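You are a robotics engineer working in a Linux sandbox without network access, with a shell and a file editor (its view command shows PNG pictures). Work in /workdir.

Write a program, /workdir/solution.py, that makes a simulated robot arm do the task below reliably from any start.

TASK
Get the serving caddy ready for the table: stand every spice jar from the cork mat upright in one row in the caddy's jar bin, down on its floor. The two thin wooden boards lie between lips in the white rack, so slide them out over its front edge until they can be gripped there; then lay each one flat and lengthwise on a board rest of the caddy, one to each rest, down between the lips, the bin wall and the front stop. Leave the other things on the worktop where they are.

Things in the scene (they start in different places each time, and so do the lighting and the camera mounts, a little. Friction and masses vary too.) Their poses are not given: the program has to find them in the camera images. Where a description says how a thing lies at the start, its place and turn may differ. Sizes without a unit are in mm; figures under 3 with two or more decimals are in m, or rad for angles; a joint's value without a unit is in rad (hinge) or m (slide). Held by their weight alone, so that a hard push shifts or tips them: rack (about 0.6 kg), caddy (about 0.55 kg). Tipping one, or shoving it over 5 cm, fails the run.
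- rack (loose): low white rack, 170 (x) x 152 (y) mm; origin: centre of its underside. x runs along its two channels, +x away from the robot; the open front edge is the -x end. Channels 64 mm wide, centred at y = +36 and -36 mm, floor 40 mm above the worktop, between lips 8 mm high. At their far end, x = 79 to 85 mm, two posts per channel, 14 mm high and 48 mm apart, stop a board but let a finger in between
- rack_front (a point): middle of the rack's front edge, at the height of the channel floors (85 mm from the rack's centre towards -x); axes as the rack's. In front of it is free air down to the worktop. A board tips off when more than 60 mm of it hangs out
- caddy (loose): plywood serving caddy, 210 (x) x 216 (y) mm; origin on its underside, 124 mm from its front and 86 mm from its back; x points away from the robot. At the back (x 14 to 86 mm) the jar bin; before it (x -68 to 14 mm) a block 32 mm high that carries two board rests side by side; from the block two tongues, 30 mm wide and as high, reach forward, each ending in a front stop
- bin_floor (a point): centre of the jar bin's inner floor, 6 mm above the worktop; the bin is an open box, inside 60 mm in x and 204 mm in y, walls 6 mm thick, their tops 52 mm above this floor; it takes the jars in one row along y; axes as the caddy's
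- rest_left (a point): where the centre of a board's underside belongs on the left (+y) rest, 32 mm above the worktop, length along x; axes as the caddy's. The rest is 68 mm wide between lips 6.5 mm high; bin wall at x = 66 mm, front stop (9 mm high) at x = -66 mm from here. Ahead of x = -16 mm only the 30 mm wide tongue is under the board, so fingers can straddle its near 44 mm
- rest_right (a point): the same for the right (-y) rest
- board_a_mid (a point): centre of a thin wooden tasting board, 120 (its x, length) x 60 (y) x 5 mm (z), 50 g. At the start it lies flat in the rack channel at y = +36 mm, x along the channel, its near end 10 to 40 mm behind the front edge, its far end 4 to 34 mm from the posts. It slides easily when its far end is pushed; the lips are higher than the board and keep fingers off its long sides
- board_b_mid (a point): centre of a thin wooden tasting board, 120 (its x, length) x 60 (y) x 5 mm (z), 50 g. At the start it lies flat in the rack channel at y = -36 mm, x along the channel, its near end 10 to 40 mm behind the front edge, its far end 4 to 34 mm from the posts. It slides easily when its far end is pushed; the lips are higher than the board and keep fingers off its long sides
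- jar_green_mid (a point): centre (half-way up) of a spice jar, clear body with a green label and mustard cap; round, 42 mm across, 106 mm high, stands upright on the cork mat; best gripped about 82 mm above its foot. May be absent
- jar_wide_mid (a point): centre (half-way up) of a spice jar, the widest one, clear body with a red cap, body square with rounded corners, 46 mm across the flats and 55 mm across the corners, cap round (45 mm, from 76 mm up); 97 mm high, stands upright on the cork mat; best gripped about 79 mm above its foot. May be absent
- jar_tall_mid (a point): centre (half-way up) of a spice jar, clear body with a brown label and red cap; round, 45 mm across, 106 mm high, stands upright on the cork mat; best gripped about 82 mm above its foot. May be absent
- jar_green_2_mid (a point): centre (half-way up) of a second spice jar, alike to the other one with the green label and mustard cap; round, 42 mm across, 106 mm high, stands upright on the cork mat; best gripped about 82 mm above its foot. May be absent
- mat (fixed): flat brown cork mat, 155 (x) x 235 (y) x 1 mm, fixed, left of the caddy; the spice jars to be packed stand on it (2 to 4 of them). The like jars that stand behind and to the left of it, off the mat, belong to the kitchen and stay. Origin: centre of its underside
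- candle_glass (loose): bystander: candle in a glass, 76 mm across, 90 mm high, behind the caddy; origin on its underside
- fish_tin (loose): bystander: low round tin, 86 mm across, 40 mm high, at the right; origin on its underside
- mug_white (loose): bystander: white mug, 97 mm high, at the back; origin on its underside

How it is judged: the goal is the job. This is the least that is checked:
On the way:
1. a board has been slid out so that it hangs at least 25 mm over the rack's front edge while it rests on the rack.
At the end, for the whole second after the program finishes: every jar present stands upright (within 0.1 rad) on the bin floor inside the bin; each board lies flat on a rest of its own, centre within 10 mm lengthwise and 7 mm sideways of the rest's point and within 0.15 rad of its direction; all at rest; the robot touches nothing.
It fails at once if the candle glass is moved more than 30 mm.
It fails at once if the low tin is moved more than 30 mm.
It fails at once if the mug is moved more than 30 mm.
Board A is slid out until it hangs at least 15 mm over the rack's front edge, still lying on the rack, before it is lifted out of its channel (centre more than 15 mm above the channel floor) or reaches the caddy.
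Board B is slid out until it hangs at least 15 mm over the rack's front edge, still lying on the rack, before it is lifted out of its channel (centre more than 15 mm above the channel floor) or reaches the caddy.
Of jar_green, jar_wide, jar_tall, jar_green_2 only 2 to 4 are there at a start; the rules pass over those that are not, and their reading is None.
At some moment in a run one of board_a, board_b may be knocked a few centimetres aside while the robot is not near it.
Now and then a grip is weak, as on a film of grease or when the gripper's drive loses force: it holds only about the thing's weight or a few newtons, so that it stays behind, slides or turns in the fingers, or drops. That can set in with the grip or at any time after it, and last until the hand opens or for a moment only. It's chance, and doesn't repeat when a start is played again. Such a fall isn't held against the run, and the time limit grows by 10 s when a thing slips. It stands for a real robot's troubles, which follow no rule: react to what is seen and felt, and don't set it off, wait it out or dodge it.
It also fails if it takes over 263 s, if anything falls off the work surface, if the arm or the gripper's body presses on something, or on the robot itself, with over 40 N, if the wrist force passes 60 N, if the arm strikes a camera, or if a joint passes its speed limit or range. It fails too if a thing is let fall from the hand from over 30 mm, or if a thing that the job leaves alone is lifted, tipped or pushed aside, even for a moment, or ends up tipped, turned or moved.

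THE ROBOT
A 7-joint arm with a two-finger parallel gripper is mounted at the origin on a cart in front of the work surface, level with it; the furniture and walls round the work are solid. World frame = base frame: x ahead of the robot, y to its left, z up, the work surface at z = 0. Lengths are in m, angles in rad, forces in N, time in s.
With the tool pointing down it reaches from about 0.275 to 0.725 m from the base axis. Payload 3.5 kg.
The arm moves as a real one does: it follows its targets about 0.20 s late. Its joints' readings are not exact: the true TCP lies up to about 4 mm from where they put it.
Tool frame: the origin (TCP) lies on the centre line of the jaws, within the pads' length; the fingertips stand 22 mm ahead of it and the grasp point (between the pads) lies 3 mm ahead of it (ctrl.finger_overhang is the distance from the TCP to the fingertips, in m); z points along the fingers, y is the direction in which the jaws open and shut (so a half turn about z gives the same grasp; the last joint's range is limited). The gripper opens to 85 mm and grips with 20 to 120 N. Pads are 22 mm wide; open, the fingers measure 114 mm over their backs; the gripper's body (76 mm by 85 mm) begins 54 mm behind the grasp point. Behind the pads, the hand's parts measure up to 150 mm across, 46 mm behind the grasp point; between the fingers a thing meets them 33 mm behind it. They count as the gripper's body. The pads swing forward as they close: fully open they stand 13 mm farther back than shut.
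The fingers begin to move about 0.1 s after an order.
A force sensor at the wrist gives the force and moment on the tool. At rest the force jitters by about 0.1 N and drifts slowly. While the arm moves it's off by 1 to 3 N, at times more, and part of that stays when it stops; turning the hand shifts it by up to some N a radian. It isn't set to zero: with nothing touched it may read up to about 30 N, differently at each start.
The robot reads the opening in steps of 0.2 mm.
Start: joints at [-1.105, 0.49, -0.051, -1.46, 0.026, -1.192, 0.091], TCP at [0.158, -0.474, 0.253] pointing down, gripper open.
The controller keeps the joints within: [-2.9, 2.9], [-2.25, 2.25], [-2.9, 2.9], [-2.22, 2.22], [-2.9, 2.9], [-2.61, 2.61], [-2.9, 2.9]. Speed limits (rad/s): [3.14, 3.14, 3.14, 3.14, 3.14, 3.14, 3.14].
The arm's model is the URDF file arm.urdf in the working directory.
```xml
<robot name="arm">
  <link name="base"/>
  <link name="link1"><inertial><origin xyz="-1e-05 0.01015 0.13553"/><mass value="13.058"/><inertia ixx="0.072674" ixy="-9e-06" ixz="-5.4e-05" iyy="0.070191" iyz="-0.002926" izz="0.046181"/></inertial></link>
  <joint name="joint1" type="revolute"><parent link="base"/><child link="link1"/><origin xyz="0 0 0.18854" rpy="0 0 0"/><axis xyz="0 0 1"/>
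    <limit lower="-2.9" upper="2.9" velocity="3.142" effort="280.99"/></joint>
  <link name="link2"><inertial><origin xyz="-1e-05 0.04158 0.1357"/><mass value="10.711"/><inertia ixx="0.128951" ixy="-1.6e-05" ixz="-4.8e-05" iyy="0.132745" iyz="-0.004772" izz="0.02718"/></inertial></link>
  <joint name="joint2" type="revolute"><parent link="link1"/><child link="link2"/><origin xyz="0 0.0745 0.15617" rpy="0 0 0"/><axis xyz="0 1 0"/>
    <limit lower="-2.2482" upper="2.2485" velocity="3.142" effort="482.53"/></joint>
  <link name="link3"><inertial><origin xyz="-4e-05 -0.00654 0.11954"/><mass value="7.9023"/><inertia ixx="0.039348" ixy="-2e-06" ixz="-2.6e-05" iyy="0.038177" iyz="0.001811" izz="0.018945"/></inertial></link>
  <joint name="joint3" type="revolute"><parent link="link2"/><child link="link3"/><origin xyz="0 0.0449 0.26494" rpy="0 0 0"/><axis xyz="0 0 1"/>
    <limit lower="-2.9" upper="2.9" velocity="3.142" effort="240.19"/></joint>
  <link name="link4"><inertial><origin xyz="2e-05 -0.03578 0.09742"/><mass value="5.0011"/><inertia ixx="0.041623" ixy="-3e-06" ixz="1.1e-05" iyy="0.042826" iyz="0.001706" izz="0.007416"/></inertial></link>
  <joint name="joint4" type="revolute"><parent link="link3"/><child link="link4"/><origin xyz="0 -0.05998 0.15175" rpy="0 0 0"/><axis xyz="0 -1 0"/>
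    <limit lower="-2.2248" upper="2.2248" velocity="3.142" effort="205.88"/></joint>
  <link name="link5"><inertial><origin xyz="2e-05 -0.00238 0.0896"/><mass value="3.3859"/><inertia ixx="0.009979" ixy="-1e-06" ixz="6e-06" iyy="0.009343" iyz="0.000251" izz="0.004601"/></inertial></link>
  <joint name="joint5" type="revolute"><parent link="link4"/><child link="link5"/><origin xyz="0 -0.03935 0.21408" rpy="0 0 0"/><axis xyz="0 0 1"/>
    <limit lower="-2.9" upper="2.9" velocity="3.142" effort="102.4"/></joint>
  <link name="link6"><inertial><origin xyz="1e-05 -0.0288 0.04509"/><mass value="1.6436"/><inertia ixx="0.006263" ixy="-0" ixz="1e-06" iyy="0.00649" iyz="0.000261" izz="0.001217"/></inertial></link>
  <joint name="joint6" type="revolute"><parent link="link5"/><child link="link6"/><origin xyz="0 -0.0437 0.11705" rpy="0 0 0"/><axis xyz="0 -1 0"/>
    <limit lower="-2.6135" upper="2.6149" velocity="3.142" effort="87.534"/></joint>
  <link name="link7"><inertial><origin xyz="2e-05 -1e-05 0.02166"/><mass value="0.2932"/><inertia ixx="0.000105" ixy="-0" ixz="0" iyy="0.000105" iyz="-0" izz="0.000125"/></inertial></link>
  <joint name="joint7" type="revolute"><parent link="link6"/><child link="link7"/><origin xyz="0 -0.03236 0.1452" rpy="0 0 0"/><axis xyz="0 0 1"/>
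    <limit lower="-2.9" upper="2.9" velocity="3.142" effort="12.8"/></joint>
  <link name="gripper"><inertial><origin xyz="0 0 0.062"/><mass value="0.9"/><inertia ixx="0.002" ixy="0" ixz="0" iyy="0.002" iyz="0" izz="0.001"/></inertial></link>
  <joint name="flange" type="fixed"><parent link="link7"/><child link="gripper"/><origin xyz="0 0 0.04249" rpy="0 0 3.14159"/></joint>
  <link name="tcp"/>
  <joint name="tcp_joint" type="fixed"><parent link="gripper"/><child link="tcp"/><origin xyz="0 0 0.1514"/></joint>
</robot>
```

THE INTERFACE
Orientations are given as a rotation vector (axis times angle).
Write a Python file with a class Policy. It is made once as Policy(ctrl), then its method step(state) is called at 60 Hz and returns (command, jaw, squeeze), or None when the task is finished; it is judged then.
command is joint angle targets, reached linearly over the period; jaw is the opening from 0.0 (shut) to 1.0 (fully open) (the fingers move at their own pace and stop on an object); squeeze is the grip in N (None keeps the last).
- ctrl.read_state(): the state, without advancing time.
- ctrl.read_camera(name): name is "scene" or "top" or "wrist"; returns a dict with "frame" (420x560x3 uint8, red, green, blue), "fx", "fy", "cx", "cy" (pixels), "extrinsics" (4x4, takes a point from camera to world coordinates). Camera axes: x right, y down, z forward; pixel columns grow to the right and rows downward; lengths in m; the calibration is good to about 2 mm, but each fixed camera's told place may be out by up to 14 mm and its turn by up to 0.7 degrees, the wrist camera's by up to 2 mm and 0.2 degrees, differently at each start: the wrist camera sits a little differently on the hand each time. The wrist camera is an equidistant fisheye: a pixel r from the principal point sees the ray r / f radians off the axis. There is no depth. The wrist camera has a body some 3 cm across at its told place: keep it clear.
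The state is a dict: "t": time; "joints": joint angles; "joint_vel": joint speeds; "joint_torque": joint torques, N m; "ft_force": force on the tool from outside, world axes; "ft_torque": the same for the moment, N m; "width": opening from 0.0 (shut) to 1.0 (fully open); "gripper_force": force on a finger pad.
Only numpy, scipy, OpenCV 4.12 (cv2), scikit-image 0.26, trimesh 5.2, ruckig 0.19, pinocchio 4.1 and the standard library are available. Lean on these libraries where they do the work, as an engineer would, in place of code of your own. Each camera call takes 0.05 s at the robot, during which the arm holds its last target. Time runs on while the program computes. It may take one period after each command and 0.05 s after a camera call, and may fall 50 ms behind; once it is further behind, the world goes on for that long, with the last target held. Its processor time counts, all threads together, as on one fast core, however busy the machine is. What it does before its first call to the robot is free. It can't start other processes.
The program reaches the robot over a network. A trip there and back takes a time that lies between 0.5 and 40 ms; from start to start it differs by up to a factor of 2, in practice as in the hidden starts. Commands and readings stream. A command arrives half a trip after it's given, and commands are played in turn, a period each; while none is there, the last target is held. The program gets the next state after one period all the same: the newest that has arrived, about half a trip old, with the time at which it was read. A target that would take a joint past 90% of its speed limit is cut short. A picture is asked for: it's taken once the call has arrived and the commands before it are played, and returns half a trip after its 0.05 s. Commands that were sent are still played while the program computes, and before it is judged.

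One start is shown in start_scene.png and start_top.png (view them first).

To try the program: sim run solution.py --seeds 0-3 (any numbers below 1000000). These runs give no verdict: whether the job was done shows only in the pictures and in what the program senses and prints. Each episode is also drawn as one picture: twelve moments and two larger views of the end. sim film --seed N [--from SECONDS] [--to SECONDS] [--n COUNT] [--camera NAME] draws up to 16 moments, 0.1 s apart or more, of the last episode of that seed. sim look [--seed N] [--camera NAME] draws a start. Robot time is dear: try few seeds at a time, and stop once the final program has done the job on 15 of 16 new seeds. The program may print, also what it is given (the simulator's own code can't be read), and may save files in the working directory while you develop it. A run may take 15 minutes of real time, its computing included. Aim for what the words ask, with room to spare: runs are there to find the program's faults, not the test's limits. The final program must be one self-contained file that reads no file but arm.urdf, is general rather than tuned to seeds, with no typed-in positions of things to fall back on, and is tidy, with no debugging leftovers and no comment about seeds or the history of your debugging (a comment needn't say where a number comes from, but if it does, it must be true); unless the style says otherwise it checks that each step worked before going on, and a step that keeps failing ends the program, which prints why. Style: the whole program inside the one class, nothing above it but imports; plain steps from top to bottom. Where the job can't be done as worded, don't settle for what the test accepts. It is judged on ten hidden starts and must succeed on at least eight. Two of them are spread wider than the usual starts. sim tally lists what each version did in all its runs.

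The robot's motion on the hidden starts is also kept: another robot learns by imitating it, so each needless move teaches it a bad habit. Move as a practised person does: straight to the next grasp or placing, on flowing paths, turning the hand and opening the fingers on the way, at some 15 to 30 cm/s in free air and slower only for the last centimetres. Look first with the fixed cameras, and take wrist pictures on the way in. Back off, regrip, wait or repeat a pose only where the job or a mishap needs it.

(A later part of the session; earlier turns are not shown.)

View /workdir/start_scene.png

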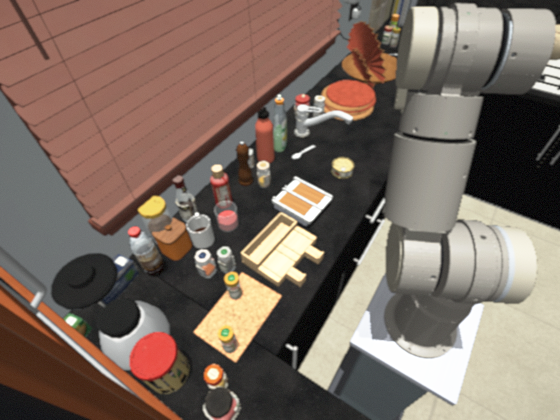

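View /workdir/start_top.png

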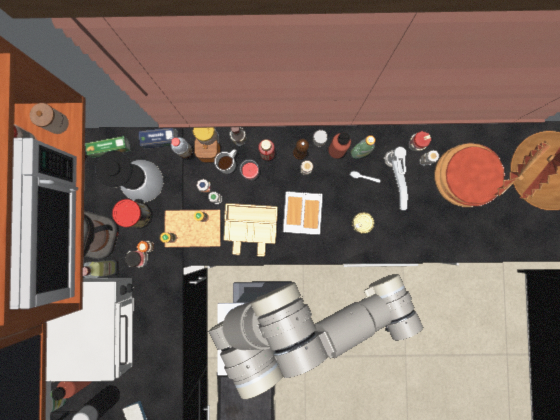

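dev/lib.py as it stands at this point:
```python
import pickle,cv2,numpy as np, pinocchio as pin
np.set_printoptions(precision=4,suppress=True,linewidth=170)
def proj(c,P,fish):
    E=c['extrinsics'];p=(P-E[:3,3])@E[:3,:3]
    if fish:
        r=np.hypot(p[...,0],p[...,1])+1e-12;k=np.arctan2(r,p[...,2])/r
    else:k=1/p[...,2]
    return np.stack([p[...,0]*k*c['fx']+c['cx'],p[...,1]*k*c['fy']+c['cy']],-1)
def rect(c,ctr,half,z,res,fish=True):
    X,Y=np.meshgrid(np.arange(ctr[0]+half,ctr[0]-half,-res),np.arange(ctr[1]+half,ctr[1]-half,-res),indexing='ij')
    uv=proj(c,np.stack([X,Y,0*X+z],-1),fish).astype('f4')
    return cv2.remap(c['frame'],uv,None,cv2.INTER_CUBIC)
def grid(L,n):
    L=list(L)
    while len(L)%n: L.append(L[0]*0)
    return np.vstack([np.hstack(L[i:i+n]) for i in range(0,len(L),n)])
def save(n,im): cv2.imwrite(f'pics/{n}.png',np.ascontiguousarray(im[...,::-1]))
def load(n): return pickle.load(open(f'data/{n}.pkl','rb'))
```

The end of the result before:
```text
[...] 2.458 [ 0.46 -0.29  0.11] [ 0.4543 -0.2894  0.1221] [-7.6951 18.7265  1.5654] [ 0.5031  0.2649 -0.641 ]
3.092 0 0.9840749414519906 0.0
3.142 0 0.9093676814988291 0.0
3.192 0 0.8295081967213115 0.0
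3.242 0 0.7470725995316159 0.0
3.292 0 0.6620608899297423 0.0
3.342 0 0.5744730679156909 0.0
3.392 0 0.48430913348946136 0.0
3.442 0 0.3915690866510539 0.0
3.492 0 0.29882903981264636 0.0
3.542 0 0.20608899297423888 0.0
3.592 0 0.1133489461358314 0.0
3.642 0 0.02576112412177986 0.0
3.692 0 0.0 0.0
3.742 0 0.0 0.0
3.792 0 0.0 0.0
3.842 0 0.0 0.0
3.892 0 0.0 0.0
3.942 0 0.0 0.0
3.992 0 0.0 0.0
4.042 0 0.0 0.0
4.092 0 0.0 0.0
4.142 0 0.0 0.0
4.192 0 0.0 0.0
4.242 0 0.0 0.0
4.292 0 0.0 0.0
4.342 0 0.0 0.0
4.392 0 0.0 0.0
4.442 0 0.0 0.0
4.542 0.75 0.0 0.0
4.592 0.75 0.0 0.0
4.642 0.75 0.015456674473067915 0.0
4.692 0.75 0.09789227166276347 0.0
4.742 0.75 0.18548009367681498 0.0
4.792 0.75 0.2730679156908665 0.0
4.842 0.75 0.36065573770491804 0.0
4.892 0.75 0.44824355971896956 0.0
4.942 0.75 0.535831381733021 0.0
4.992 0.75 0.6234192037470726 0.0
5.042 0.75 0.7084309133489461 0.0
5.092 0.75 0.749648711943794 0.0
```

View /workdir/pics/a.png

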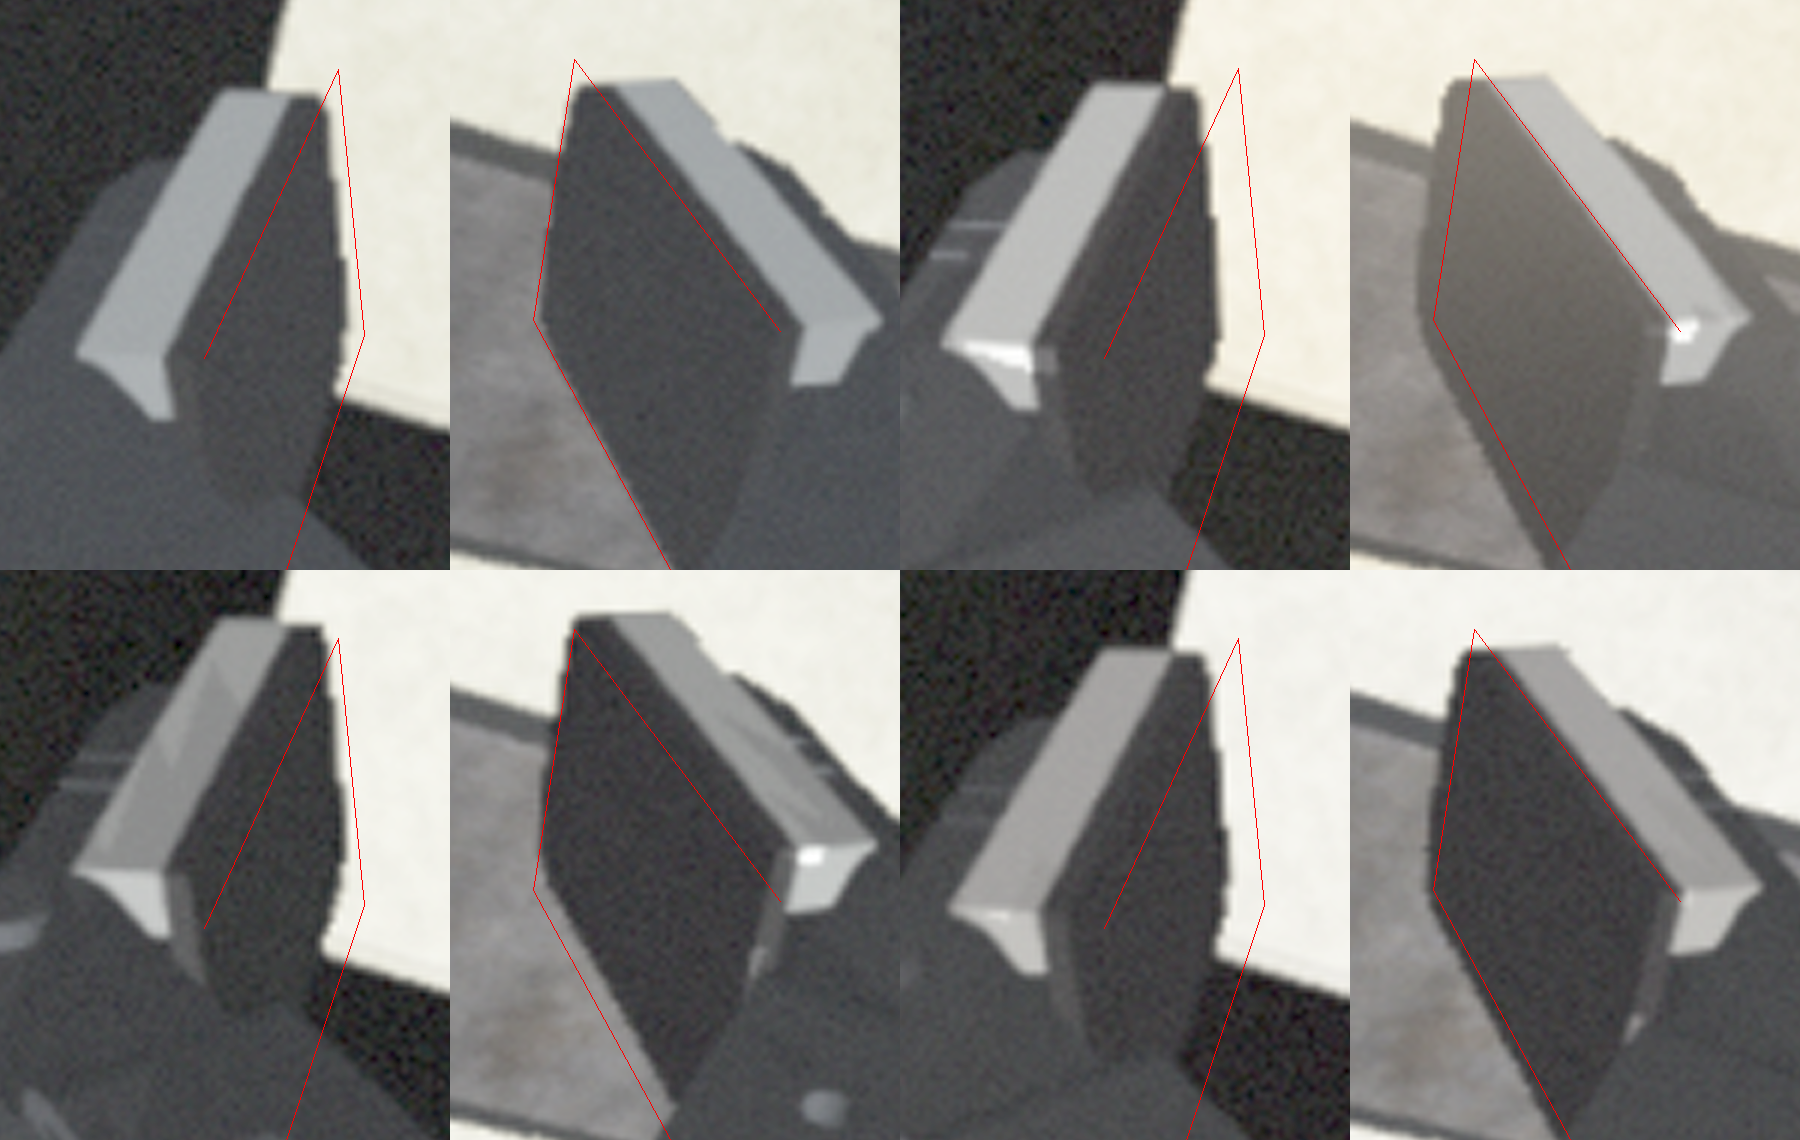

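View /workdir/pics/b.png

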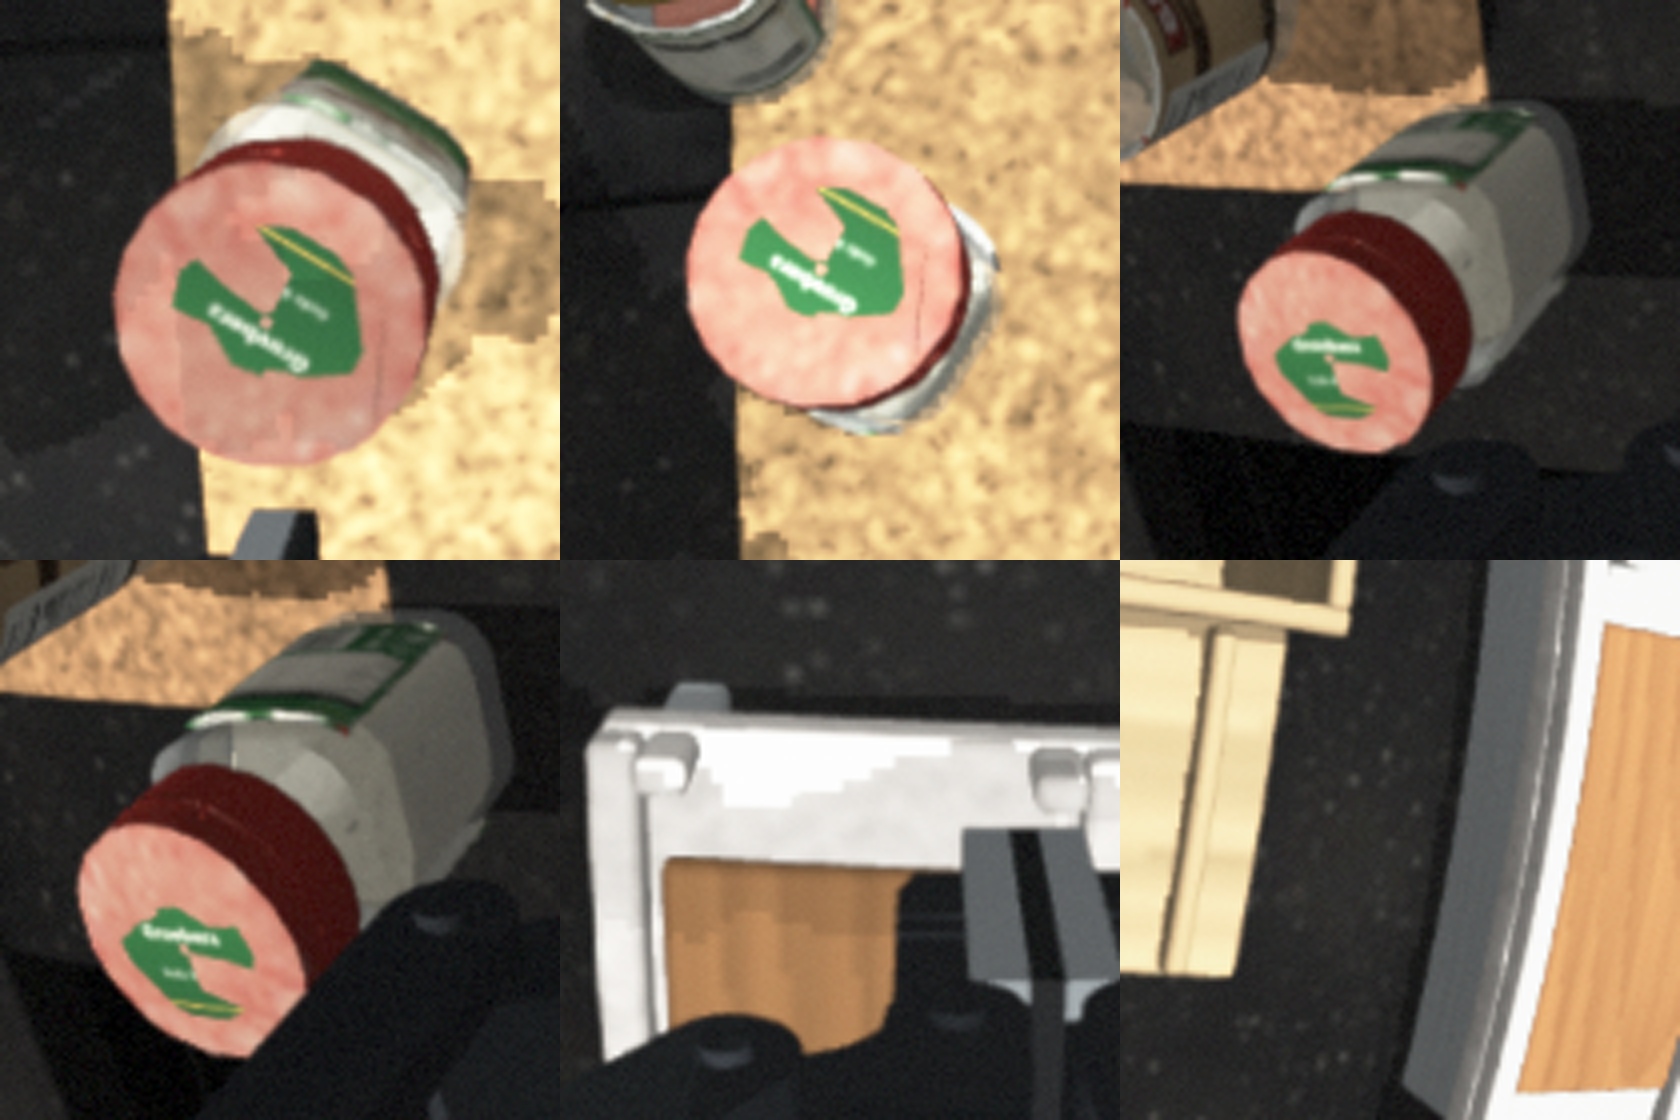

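```bash
cd /workdir; cat > dev/v4.py <<'E'
from lib import *
out=[];caps=[]
for s in range(12):
    c=load(f'start{s}')['top']
    im=c['frame'][160:270,130:380]
    h=cv2.cvtColor(im.astype('f4')/255,cv2.COLOR_RGB2HSV);H,S,V=h.transpose(2,0,1)
    H=np.where(H>300,H-360,H)
    cm=cv2.applyColorMap(np.clip((H+5)/70*255,0,255).astype('u1'),cv2.COLORMAP_JET)[...,::-1]*((V>.35)&(S>.12))[...,None]
    sm=cv2.applyColorMap((S*255).astype('u1'),cv2.COLORMAP_JET)[...,::-1]*((V>.35))[...,None]
    if s in (0,1,2,4,6,11): out+=[cv2.resize(x.astype('u1'),None,fx=2.6,fy=2.6,interpolation=cv2.INTER_NEAREST) for x in (im,cm,sm)]
bar=cv2.applyColorMap(np.tile(np.linspace(0,255,1950).astype('u1'),(30,1)),cv2.COLORMAP_JET)[...,::-1].copy()
for k in range(-5,66,5): cv2.putText(bar,str(k),(int((k+5)/70*1950),20),0,.6,(0,0,0),2)
save('a',np.vstack([grid(out,3),bar]))
E
python dev/v4.py
```

View /workdir/pics/a.png

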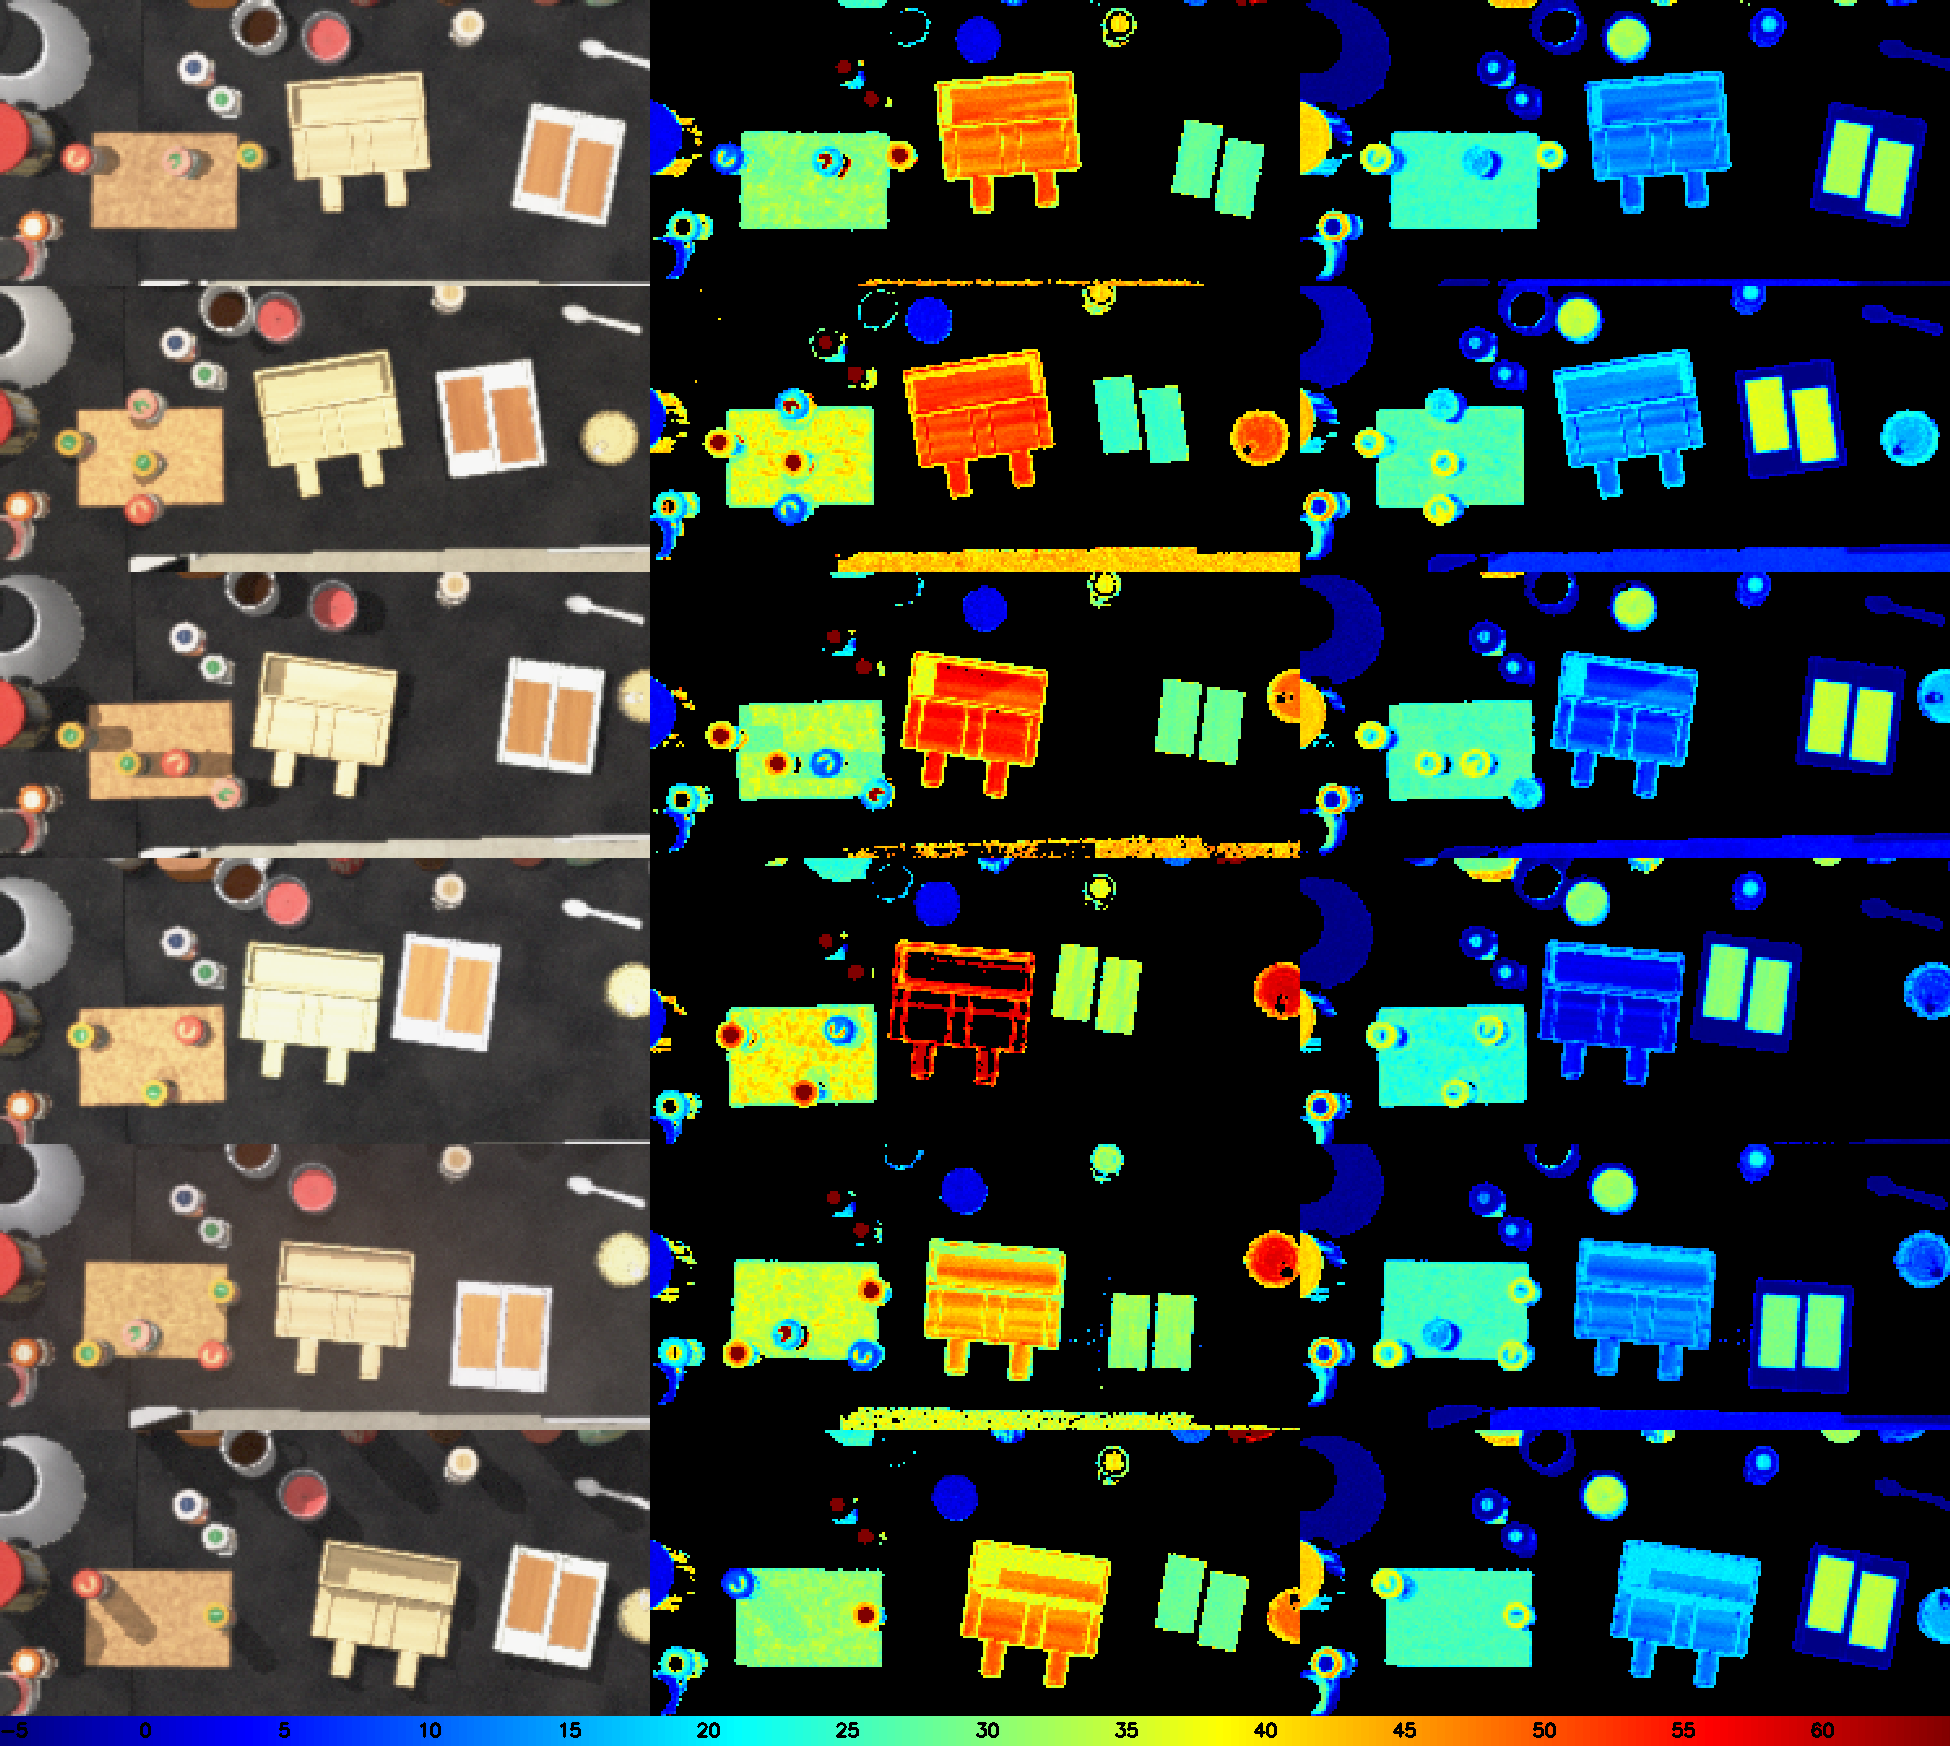

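```bash
cd /workdir; cat > dev/vis.py <<'E'
import cv2
import numpy as np
import pinocchio as pin
from scipy import ndimage


class Policy:
    # Solids are lists of boxes (x0, x1, y0, y1, z0, z1) in the thing's own frame.
    CADDY = np.array([[14, 86, -108, 108, 0, 58], [-68, 14, -104, 104, 0, 32],
                      [-124, -68, 35, 65, 0, 32], [-124, -68, -65, -35, 0, 32],
                      [-124, -118, 35, 65, 32, 41], [-124, -118, -65, -35, 32, 41]]) / 1000
    RACK = np.array([[-85, 85, -76, 76, 32, 40], [-85, 85, 68, 76, 40, 48], [-85, 85, -76, -68, 40, 48],
                     [-85, 85, -4, 4, 40, 48]]) / 1000
    BOARD = np.array([[-60, 60, -30, 30, -2.5, 2.5]]) / 1000
    MAT = np.array([[-77.5, 77.5, -117.5, 117.5, 0, 1]]) / 1000
    JARS = {"green": (.042, .106, .082), "tall": (.045, .106, .082), "wide": (.046, .097, .079)}

    @staticmethod
    def frame(pose):
        """Matrix of a pose (x, y, z, roll, pitch, yaw)."""
        return pin.SE3(pin.rpy.rpyToMatrix(*pose[3:]), np.array(pose[:3], float)).homogeneous

    @staticmethod
    def apply(matrix, points):
        return np.asarray(points) @ matrix[:3, :3].T + matrix[:3, 3]

    @staticmethod
    def project(view, points):
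        p = (points - view["extrinsics"][:3, 3]) @ view["extrinsics"][:3, :3]
        if view["name"] == "wrist":
            off_axis = np.hypot(p[..., 0], p[..., 1]) + 1e-12
            scale = np.arctan2(off_axis, p[..., 2]) / off_axis
        else:
            scale = 1 / p[..., 2]
        return p[..., :2] * scale[..., None] * (view["fx"], view["fy"]) + (view["cx"], view["cy"])

    @staticmethod
    def sample(view, pixels):
        return cv2.remap(view["rgb"], pixels.astype(np.float32), None, cv2.INTER_LINEAR)

    def plan_view(self, view, centre, half, height, cell):
        """The picture redrawn on a level plane: colours, and the world x, y of each cell."""
        steps = [c + cell * np.arange(-round(h / cell), round(h / cell) + 1) for c, h in zip(centre, half)]
        grid = np.stack(np.meshgrid(*steps, [height], indexing="ij"), -1)[:, :, 0]
        return self.sample(view, self.project(view, grid)), grid[..., :2]

    @staticmethod
    def colours(rgb):
        hue, sat, val = np.moveaxis(cv2.cvtColor(rgb / 255, cv2.COLOR_RGB2HSV), -1, 0)
        hue = np.where(hue > 300, hue - 360, hue)
        def band(h0, h1, s0, s1):
            return ((hue > h0) & (hue < h1) & (sat > s0) & (sat < s1) & (val > .2)).astype(np.float32)
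        return {"mustard": band(36, 64, .48, 2), "green": band(70, 170, .15, 2), "red": band(-12, 17, .45, 2),
                "pink": band(-8, 23, .14, .48), "orange": band(15, 42, .36, 2), "cork": band(20, 50, .3, .65),
                "dull": band(-61, 361, -1, .3), "bright": (val > .42).astype(np.float32)}

    def find_sprite(self, view, layers, height, centre, half, yaws):
        """Best match of a thing drawn from above as (boxes, colour) layers on the dark worktop."""
        cell = .004
        rgb, grid = self.plan_view(view, centre, half, height, cell)
        n = round((np.abs(layers[0][0][:, :4]).max() + .03) / cell)
        flat = np.stack(np.meshgrid(*[cell * np.arange(-n, n + 1)] * 2, indexing="ij"), -1)
        sprite = np.full((2 * n + 1, 2 * n + 1, 3), 50, np.float32)
        for boxes, colour in layers:
            for box in boxes:
                inside = np.minimum(flat - box[0:4:2], box[1:4:2] - flat) / cell + .5
                cover = np.clip(inside, 0, 1).prod(-1)[..., None]
                sprite += (cover * (colour - sprite)).astype(np.float32)
        near = cv2.dilate((sprite[..., 0] > 100).astype(np.float32), np.ones((9, 9)))
        best = (-1, None)
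        for yaw in yaws:
            turn = cv2.getRotationMatrix2D((n, n), np.degrees(yaw), 1)
            drawn, mask = (cv2.warpAffine(a, turn, near.shape, borderMode=cv2.BORDER_REPLICATE) for a in (sprite, near))
            drawn = (drawn - np.average(drawn, weights=np.dstack([mask] * 3))) * mask[..., None]
            score = cv2.matchTemplate(rgb, drawn.astype(np.float32), cv2.TM_CCORR) / (drawn ** 2).sum()
            i, j = np.unravel_index(score.argmax(), score.shape)
            if score[i, j] > best[0]:
                best = (score[i, j], np.r_[grid[i + n, j + n], 0, 0, 0, yaw])
        return best

    def find_caps(self, view, centre, half, cell):
        """Upright jars by the colours of their caps: a list of (score, kind, xy), best first."""
        rgb, grid = self.plan_view(view, centre, half, .103, cell)
        colour = self.colours(rgb)
        n = round(.033 / cell)
        radius = cell * np.hypot(*np.mgrid[-n:n + 1, -n:n + 1])
        def share(name, r0, r1):
            ring = ((radius >= r0) & (radius <= r1)).astype(np.float32)
            return cv2.filter2D(colour[name], -1, ring / ring.sum(), borderType=cv2.BORDER_CONSTANT)
        label = np.minimum(1, 3 * share("green", 0, .009))
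        scores = {"green": share("mustard", .014, .020) * label,
                  "wide": share("pink", .014, .021) * label,
                  "tall": share("red", .013, .021) * (1 - share("red", .027, .033)) * (1 - share("dull", 0, .009))}
        found = []
        for kind, score in scores.items():
            peaks = (score == ndimage.maximum_filter(score, n)) & (score > .25)
            found += [(score[i, j], kind, grid[i, j]) for i, j in np.argwhere(peaks)]
        kept = []
        for cap in sorted(found, key=lambda c: -c[0]):
            if all(np.linalg.norm(cap[2] - other[2]) > .035 for other in kept):
                kept.append(cap)
        return kept

    @staticmethod
    def blocked(eye, points, boxes):
        """Which rays from the eye through the points meet one of the boxes."""
        t = (boxes.reshape(-1, 3, 2)[None] - eye[:, None]) / ((points - eye)[:, None, :, None] + 1e-12)
        enter, leave = t.min(3).max(2), t.max(3).min(2)
        return ((enter < leave) & (leave > 0)).any(1)

    def outline(self, view, pose, boxes, rounding=.0015):
        """Points on a solid's outline as the camera sees it, and the outward direction at each."""
        eye = self.apply(np.linalg.inv(self.frame(pose)), view["extrinsics"][:3, 3])
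        points, outward = [], []
        for box in boxes.reshape(-1, 3, 2):
            faces = np.stack([eye < box[:, 0], eye > box[:, 1]], 1)
            for a, b, c in ((0, 1, 2), (1, 2, 0), (2, 0, 1)):
                along = np.arange(box[a, 0] + .004, box[a, 1] - .003, .003)
                for i, j in ((0, 0), (0, 1), (1, 0), (1, 1)):
                    if faces[b, i] != faces[c, j] and len(along):
                        corner, point, normal = np.zeros((3, 3))
                        corner[[b, c]] = 2 * i - 1, 2 * j - 1
                        point[[b, c]] = box[b, i], box[c, j]
                        normal[[b, c]] = corner[[b, c]] * np.abs(eye - point)[[c, b]]
                        normal /= np.linalg.norm(normal)
                        points.append(point + rounding * (normal - corner) + np.outer(along, np.eye(3)[a]))
                        outward.append(np.tile(normal, (len(along), 1)))
        points, outward = np.vstack(points), np.vstack(outward)
        outer = ~self.blocked(eye, points + .003 * outward, boxes)
        return points[outer], outward[outer]

    def circle(self, radius):
        angle = np.linspace(0, 2 * np.pi, 72, endpoint=False)
        outward = np.c_[np.cos(angle), np.sin(angle), 0 * angle]
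        return radius * outward, outward

    def tip_depth(self, gap):
        return .022 - .013 * (gap / .085) ** 2.6

    def visible(self, view, points):
        pixels = self.project(view, points)
        seen = ((pixels > 6) & (pixels < (553, 413))).all(1)
        if view["name"] == "wrist":
            g, tip = view["gap"] / 2, -self.tip_depth(view["gap"])
            finger = np.array([[-.013, .013, g - .002, g + .012, tip - .002, tip + .04],
                               [-.02, .02, g - .008, .08, tip + .03, .08], [-.04, .04, 0, .08, .07, .1]])
            hand = np.vstack([finger, finger[:, [0, 1, 3, 2, 4, 5]] * (1, 1, -1, -1, 1, 1)])
            back = np.linalg.inv(view["hand"])
            seen &= ~self.blocked(self.apply(back, view["extrinsics"][:3, 3]), self.apply(back, points), hand)
        return seen

    @staticmethod
    def light_on_dark(inner, outer):
        inner, outer = inner[..., 0], outer[..., 0]
        limit = np.percentile(outer, 20) + 50
        return np.clip(np.minimum(inner, limit) - outer, 0, None) / 50

    @staticmethod
    def orange_on_pale(inner, outer):
        inner, outer = ((c[..., 0] - c[..., 2]) / (c[..., 0] + 25) for c in (inner, outer))
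        return np.clip((inner - outer) / .2, 0, 1.5) * (inner > .25)

    @staticmethod
    def any_edge(inner, outer):
        return np.minimum(1.5, np.linalg.norm(inner - outer, axis=-1) / (.2 * (inner + outer).max(-1) + 10))

    def fit(self, view, pose, shape, contrast, spread, search=0., reaches=(10, 6, 3, 3)):
        """Moves a pose until the shape's outline lies on edges in the picture.

        Returns the pose and the share of the visible outline that was confirmed."""
        start, pose, spread = np.array(pose, float), np.array(pose, float), np.array(spread, float)
        share = 0.
        for reach in reaches:
            local, outward = shape(pose)
            matrix = self.frame(pose)
            seen = self.visible(view, self.apply(matrix, local))
            if seen.sum() < 12:
                return start, 0.
            local, outward = local[seen], outward[seen] @ matrix[:3, :3].T
            points = self.apply(matrix, local)
            pixels = self.project(view, points)
            along = self.project(view, points + 1e-4 * self.tangents(view, points, outward, matrix, local)) - pixels
            normal = along[:, ::-1] * (1, -1) / np.linalg.norm(along, axis=1, keepdims=True)
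            normal *= np.sign(((self.project(view, points + 1e-4 * outward) - pixels) * normal).sum(1))[:, None]
        return pose, share
E
cat > dev/t1.py <<'E'
from lib import *
from vis import Policy
import time
p=Policy();out=[]
def V(c,n): c=dict(c);c['name']=n;c['rgb']=c['frame'].astype('f4');return c
for s in range(12):
    v=V(load(f'start{s}')['top'],'top');t=time.process_time()
    Y=np.arange(-.6,.61,.06)
    ca=p.find_sprite(v,[(p.CADDY,(245,235,185))],.04,(.52,0),(.33,.62),Y)
    bo=np.array([[-.055,.055,.006,.066],[-.055,.055,-.066,-.006]])
    ra=p.find_sprite(v,[(p.RACK[:1],(245,245,245)),(bo,(225,160,100))],.045,(.52,0),(.33,.62),Y)
    ma=p.find_sprite(v,[(p.MAT,(240,190,125))],.0,(.52,0),(.33,.62),[0])
    caps=p.find_caps(v,(.52,0),(.3,.6),.002)
    print(s,round(time.process_time()-t,2),*[(round(float(a[0]),2),a[1][[0,1,5]]) for a in (ca,ra,ma)])
    print('    ',*[(round(float(a),2),b,c) for a,b,c in caps])
E
python dev/t1.py
```

```text
0 0.41 (0.89, array([ 0.556, -0.052,  0.06 ])) (0.88, array([ 0.5  , -0.388, -0.18 ])) (0.78, array([ 0.568, -0.048,  0.   ]))
     (0.99, 'green', array([0.516, 0.118])) (0.92, 'tall', array([0.51 , 0.388])) (0.82, 'wide', array([0.506, 0.23 ])) (0.63, 'tall', array([ 0.698, -0.002])) (0.53, 'tall', array([ 0.8 , -0.34])) (0.49, 'tall', array([ 0.77 , -0.068])) (0.39, 'tall', array([0.528, 0.478])) (0.37, 'tall', array([0.566, 0.484])) (0.37, 'tall', array([0.584, 0.53 ])) (0.37, 'tall', array([0.55, 0.56])) (0.36, 'tall', array([0.504, 0.508]))
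1 0.38 (0.9, array([ 0.52 , -0.008,  0.18 ])) (0.91, array([ 0.508, -0.268,  0.12 ])) (0.8, array([0.46 , 0.288, 0.   ]))
     (1.0, 'green', array([0.448, 0.278])) (1.0, 'green', array([0.48 , 0.392])) (0.89, 'tall', array([0.376, 0.284])) (0.82, 'wide', array([0.538, 0.28 ])) (0.59, 'tall', array([0.672, 0.058])) (0.52, 'tall', array([ 0.752, -0.046])) (0.48, 'tall', array([ 0.756, -0.316])) (0.48, 'tall', array([ 0.794, -0.32 ])) (0.38, 'tall', array([0.504, 0.498])) (0.37, 'tall', array([0.544, 0.502])) (0.37, 'tall', array([0.528, 0.58 ])) (0.37, 'tall', array([0.56 , 0.554])) (0.37, 'tall', array([0.486, 0.558])) (0.36, 'tall', array([0.818, 0.336]))
2 0.39 (0.93, array([ 0.532, -0.004, -0.18 ])) (0.93, array([ 0.516, -0.372, -0.18 ])) (0.74, array([ 0.54 , -0.004,  0.   ]))
     (1.0, 'green', array([0.506, 0.396])) (0.99, 'green', array([0.46 , 0.306])) (0.92, 'tall', array([0.46 , 0.228])) (0.72, 'wide', array([0.404, 0.15 ])) (0.6, 'tall', array([ 0.698, -0.022])) (0.55, 'tall', array([ 0.796, -0.33 ])) (0.5, 'tall', array([ 0.788, -0.068])) (0.5, 'tall', array([ 0.8  , -0.366])) (0.39, 'tall', array([0.568, 0.488])) (0.38, 'tall', array([0.532, 0.484])) (0.38, 'tall', array([0.59 , 0.526])) (0.37, 'tall', array([0.526, 0.562])) (0.36, 'tall', array([0.568, 0.562]))
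3 0.32 (0.9, array([ 0.48 , -0.076, -0.12 ])) (0.88, array([ 0.548, -0.4  ,  0.06 ])) (0.76, array([ 0.488, -0.076,  0.   ]))
     (1.0, 'green', array([0.47 , 0.354])) (0.99, 'green', array([0.528, 0.198])) (0.95, 'wide', array([0.366, 0.246])) (0.89, 'tall', array([0.408, 0.13 ])) (0.59, 'tall', array([ 0.69 , -0.036])) (0.56, 'tall', array([ 0.796, -0.356])) (0.48, 'tall', array([ 0.78, -0.09])) (0.38, 'tall', array([0.514, 0.46 ])) (0.37, 'tall', array([0.55 , 0.464])) (0.37, 'tall', array([0.57, 0.51])) (0.37, 'tall', array([0.498, 0.526])) (0.36, 'tall', array([0.534, 0.542]))
4 0.3 (0.94, array([ 0.536,  0.008, -0.12 ])) (0.95, array([ 0.544, -0.212, -0.18 ])) (0.85, array([0.46 , 0.268, 0.   ]))
     (1.0, 'green', array([0.4  , 0.248])) (1.0, 'green', array([0.494, 0.356])) (0.73, 'tall', array([0.494, 0.192])) (0.64, 'tall', array([0.684, 0.04 ])) (0.54, 'tall', array([ 0.75 , -0.066])) (0.49, 'tall', array([ 0.75, -0.34])) (0.45, 'tall', array([ 0.794, -0.344])) (0.39, 'tall', array([0.51 , 0.478])) (0.38, 'tall', array([0.494, 0.544])) (0.37, 'tall', array([0.566, 0.524])) (0.37, 'tall', array([0.486, 0.508])) (0.36, 'tall', array([0.532, 0.56 ]))
5 0.31 (0.93, array([ 0.556, -0.024, -0.18 ])) (0.92, array([ 0.472, -0.296, -0.12 ])) (0.93, array([0.472, 0.264, 0.   ]))
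     (1.0, 'green', array([0.372, 0.224])) (1.0, 'green', array([0.612, 0.34 ])) (0.77, 'tall', array([0.502, 0.218])) (0.57, 'tall', array([ 0.69 , -0.138])) (0.57, 'tall', array([ 0.76, -0.07])) (0.53, 'tall', array([ 0.796, -0.342])) (0.39, 'tall', array([0.56 , 0.478])) (0.38, 'tall', array([0.52 , 0.472])) (0.38, 'tall', array([0.514, 0.548])) (0.37, 'tall', array([0.554, 0.55 ])) (0.37, 'tall', array([0.578, 0.518]))
6 0.31 (0.77, array([ 0.492, -0.06 , -0.06 ])) (0.82, array([ 0.44 , -0.316, -0.06 ])) (0.72, array([0.468, 0.256, 0.   ]))
     (1.0, 'green', array([0.394, 0.34 ])) (0.99, 'green', array([0.498, 0.134])) (0.91, 'tall', array([0.394, 0.144])) (0.82, 'wide', array([0.426, 0.264])) (0.6, 'tall', array([0.662, 0.   ])) (0.55, 'tall', array([ 0.798, -0.35 ])) (0.44, 'tall', array([ 0.782, -0.078])) (0.39, 'tall', array([0.51 , 0.468])) (0.38, 'tall', array([0.51 , 0.544])) (0.38, 'tall', array([0.552, 0.472])) (0.37, 'tall', array([0.57 , 0.516])) (0.37, 'tall', array([0.548, 0.544])) (0.36, 'tall', array([0.488, 0.506])) (0.34, 'wide', array([0.596, 0.164]))
7 0.29 (0.92, array([ 0.508, -0.096,  0.12 ])) (0.91, array([ 0.508, -0.36 , -0.12 ])) (0.86, array([0.476, 0.264, 0.   ]))
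     (1.0, 'green', array([0.462, 0.19 ])) (0.92, 'tall', array([0.366, 0.232])) (0.57, 'tall', array([ 0.714, -0.034])) (0.53, 'tall', array([ 0.794, -0.332])) (0.5, 'tall', array([ 0.774, -0.066])) (0.39, 'tall', array([0.518, 0.476])) (0.38, 'tall', array([0.556, 0.478])) (0.37, 'tall', array([0.502, 0.538])) (0.37, 'tall', array([0.578, 0.524])) (0.37, 'tall', array([0.548, 0.556]))
8 0.32 (0.91, array([ 0.508, -0.056, -0.06 ])) (0.92, array([ 0.576, -0.34 ,  0.12 ])) (0.93, array([0.472, 0.26 , 0.   ]))
     (1.0, 'green', array([0.332, 0.304])) (1.0, 'green', array([0.478, 0.188])) (0.58, 'tall', array([ 0.762, -0.076])) (0.54, 'tall', array([ 0.674, -0.074])) (0.53, 'tall', array([ 0.8 , -0.35])) (0.39, 'tall', array([0.562, 0.476])) (0.38, 'tall', array([0.52, 0.47])) (0.38, 'tall', array([0.576, 0.516])) (0.37, 'tall', array([0.518, 0.55 ]))
9 0.3 (0.78, array([0.508, 0.06 , 0.18 ])) (0.9, array([ 0.484, -0.232,  0.12 ])) (0.73, array([0.488, 0.272, 0.   ]))
     (0.98, 'green', array([0.486, 0.22 ])) (0.88, 'tall', array([0.544, 0.258])) (0.6, 'tall', array([0.684, 0.   ])) (0.55, 'tall', array([ 0.796, -0.332])) (0.53, 'tall', array([ 0.78 , -0.066])) (0.51, 'tall', array([ 0.802, -0.368])) (0.39, 'tall', array([0.536, 0.48 ])) (0.37, 'tall', array([0.574, 0.484])) (0.37, 'tall', array([0.588, 0.542])) (0.37, 'tall', array([0.536, 0.56 ])) (0.36, 'tall', array([0.512, 0.528]))
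10 0.3 (0.83, array([ 0.528, -0.06 ,  0.12 ])) (0.89, array([ 0.52, -0.4 , -0.12])) (0.8, array([0.468, 0.276, 0.   ]))
     (0.98, 'green', array([0.414, 0.272])) (0.97, 'wide', array([0.518, 0.372])) (0.96, 'tall', array([0.502, 0.114])) (0.58, 'tall', array([ 0.686, -0.03 ])) (0.54, 'tall', array([ 0.796, -0.33 ])) (0.53, 'tall', array([ 0.758, -0.054])) (0.38, 'tall', array([0.514, 0.488])) (0.38, 'tall', array([0.518, 0.566])) (0.37, 'tall', array([0.556, 0.492])) (0.37, 'tall', array([0.57 , 0.546])) (0.36, 'tall', array([0.494, 0.536])) (0.35, 'wide', array([0.606, 0.17 ]))
11 0.38 (0.82, array([ 0.476, -0.104, -0.12 ])) (0.93, array([ 0.472, -0.372, -0.18 ])) (0.75, array([0.448, 0.264, 0.   ]))
     (1.0, 'green', array([0.452, 0.156])) (0.96, 'tall', array([0.496, 0.354])) (0.65, 'tall', array([0.638, 0.024])) (0.51, 'tall', array([ 0.75 , -0.074])) (0.48, 'tall', array([ 0.748, -0.342])) (0.46, 'tall', array([ 0.794, -0.346])) (0.38, 'tall', array([0.496, 0.474])) (0.38, 'tall', array([0.552, 0.518])) (0.37, 'tall', array([0.494, 0.552])) (0.37, 'tall', array([0.534, 0.48 ])) (0.36, 'tall', array([0.796, 0.316])) (0.36, 'tall', array([0.472, 0.52 ]))
```

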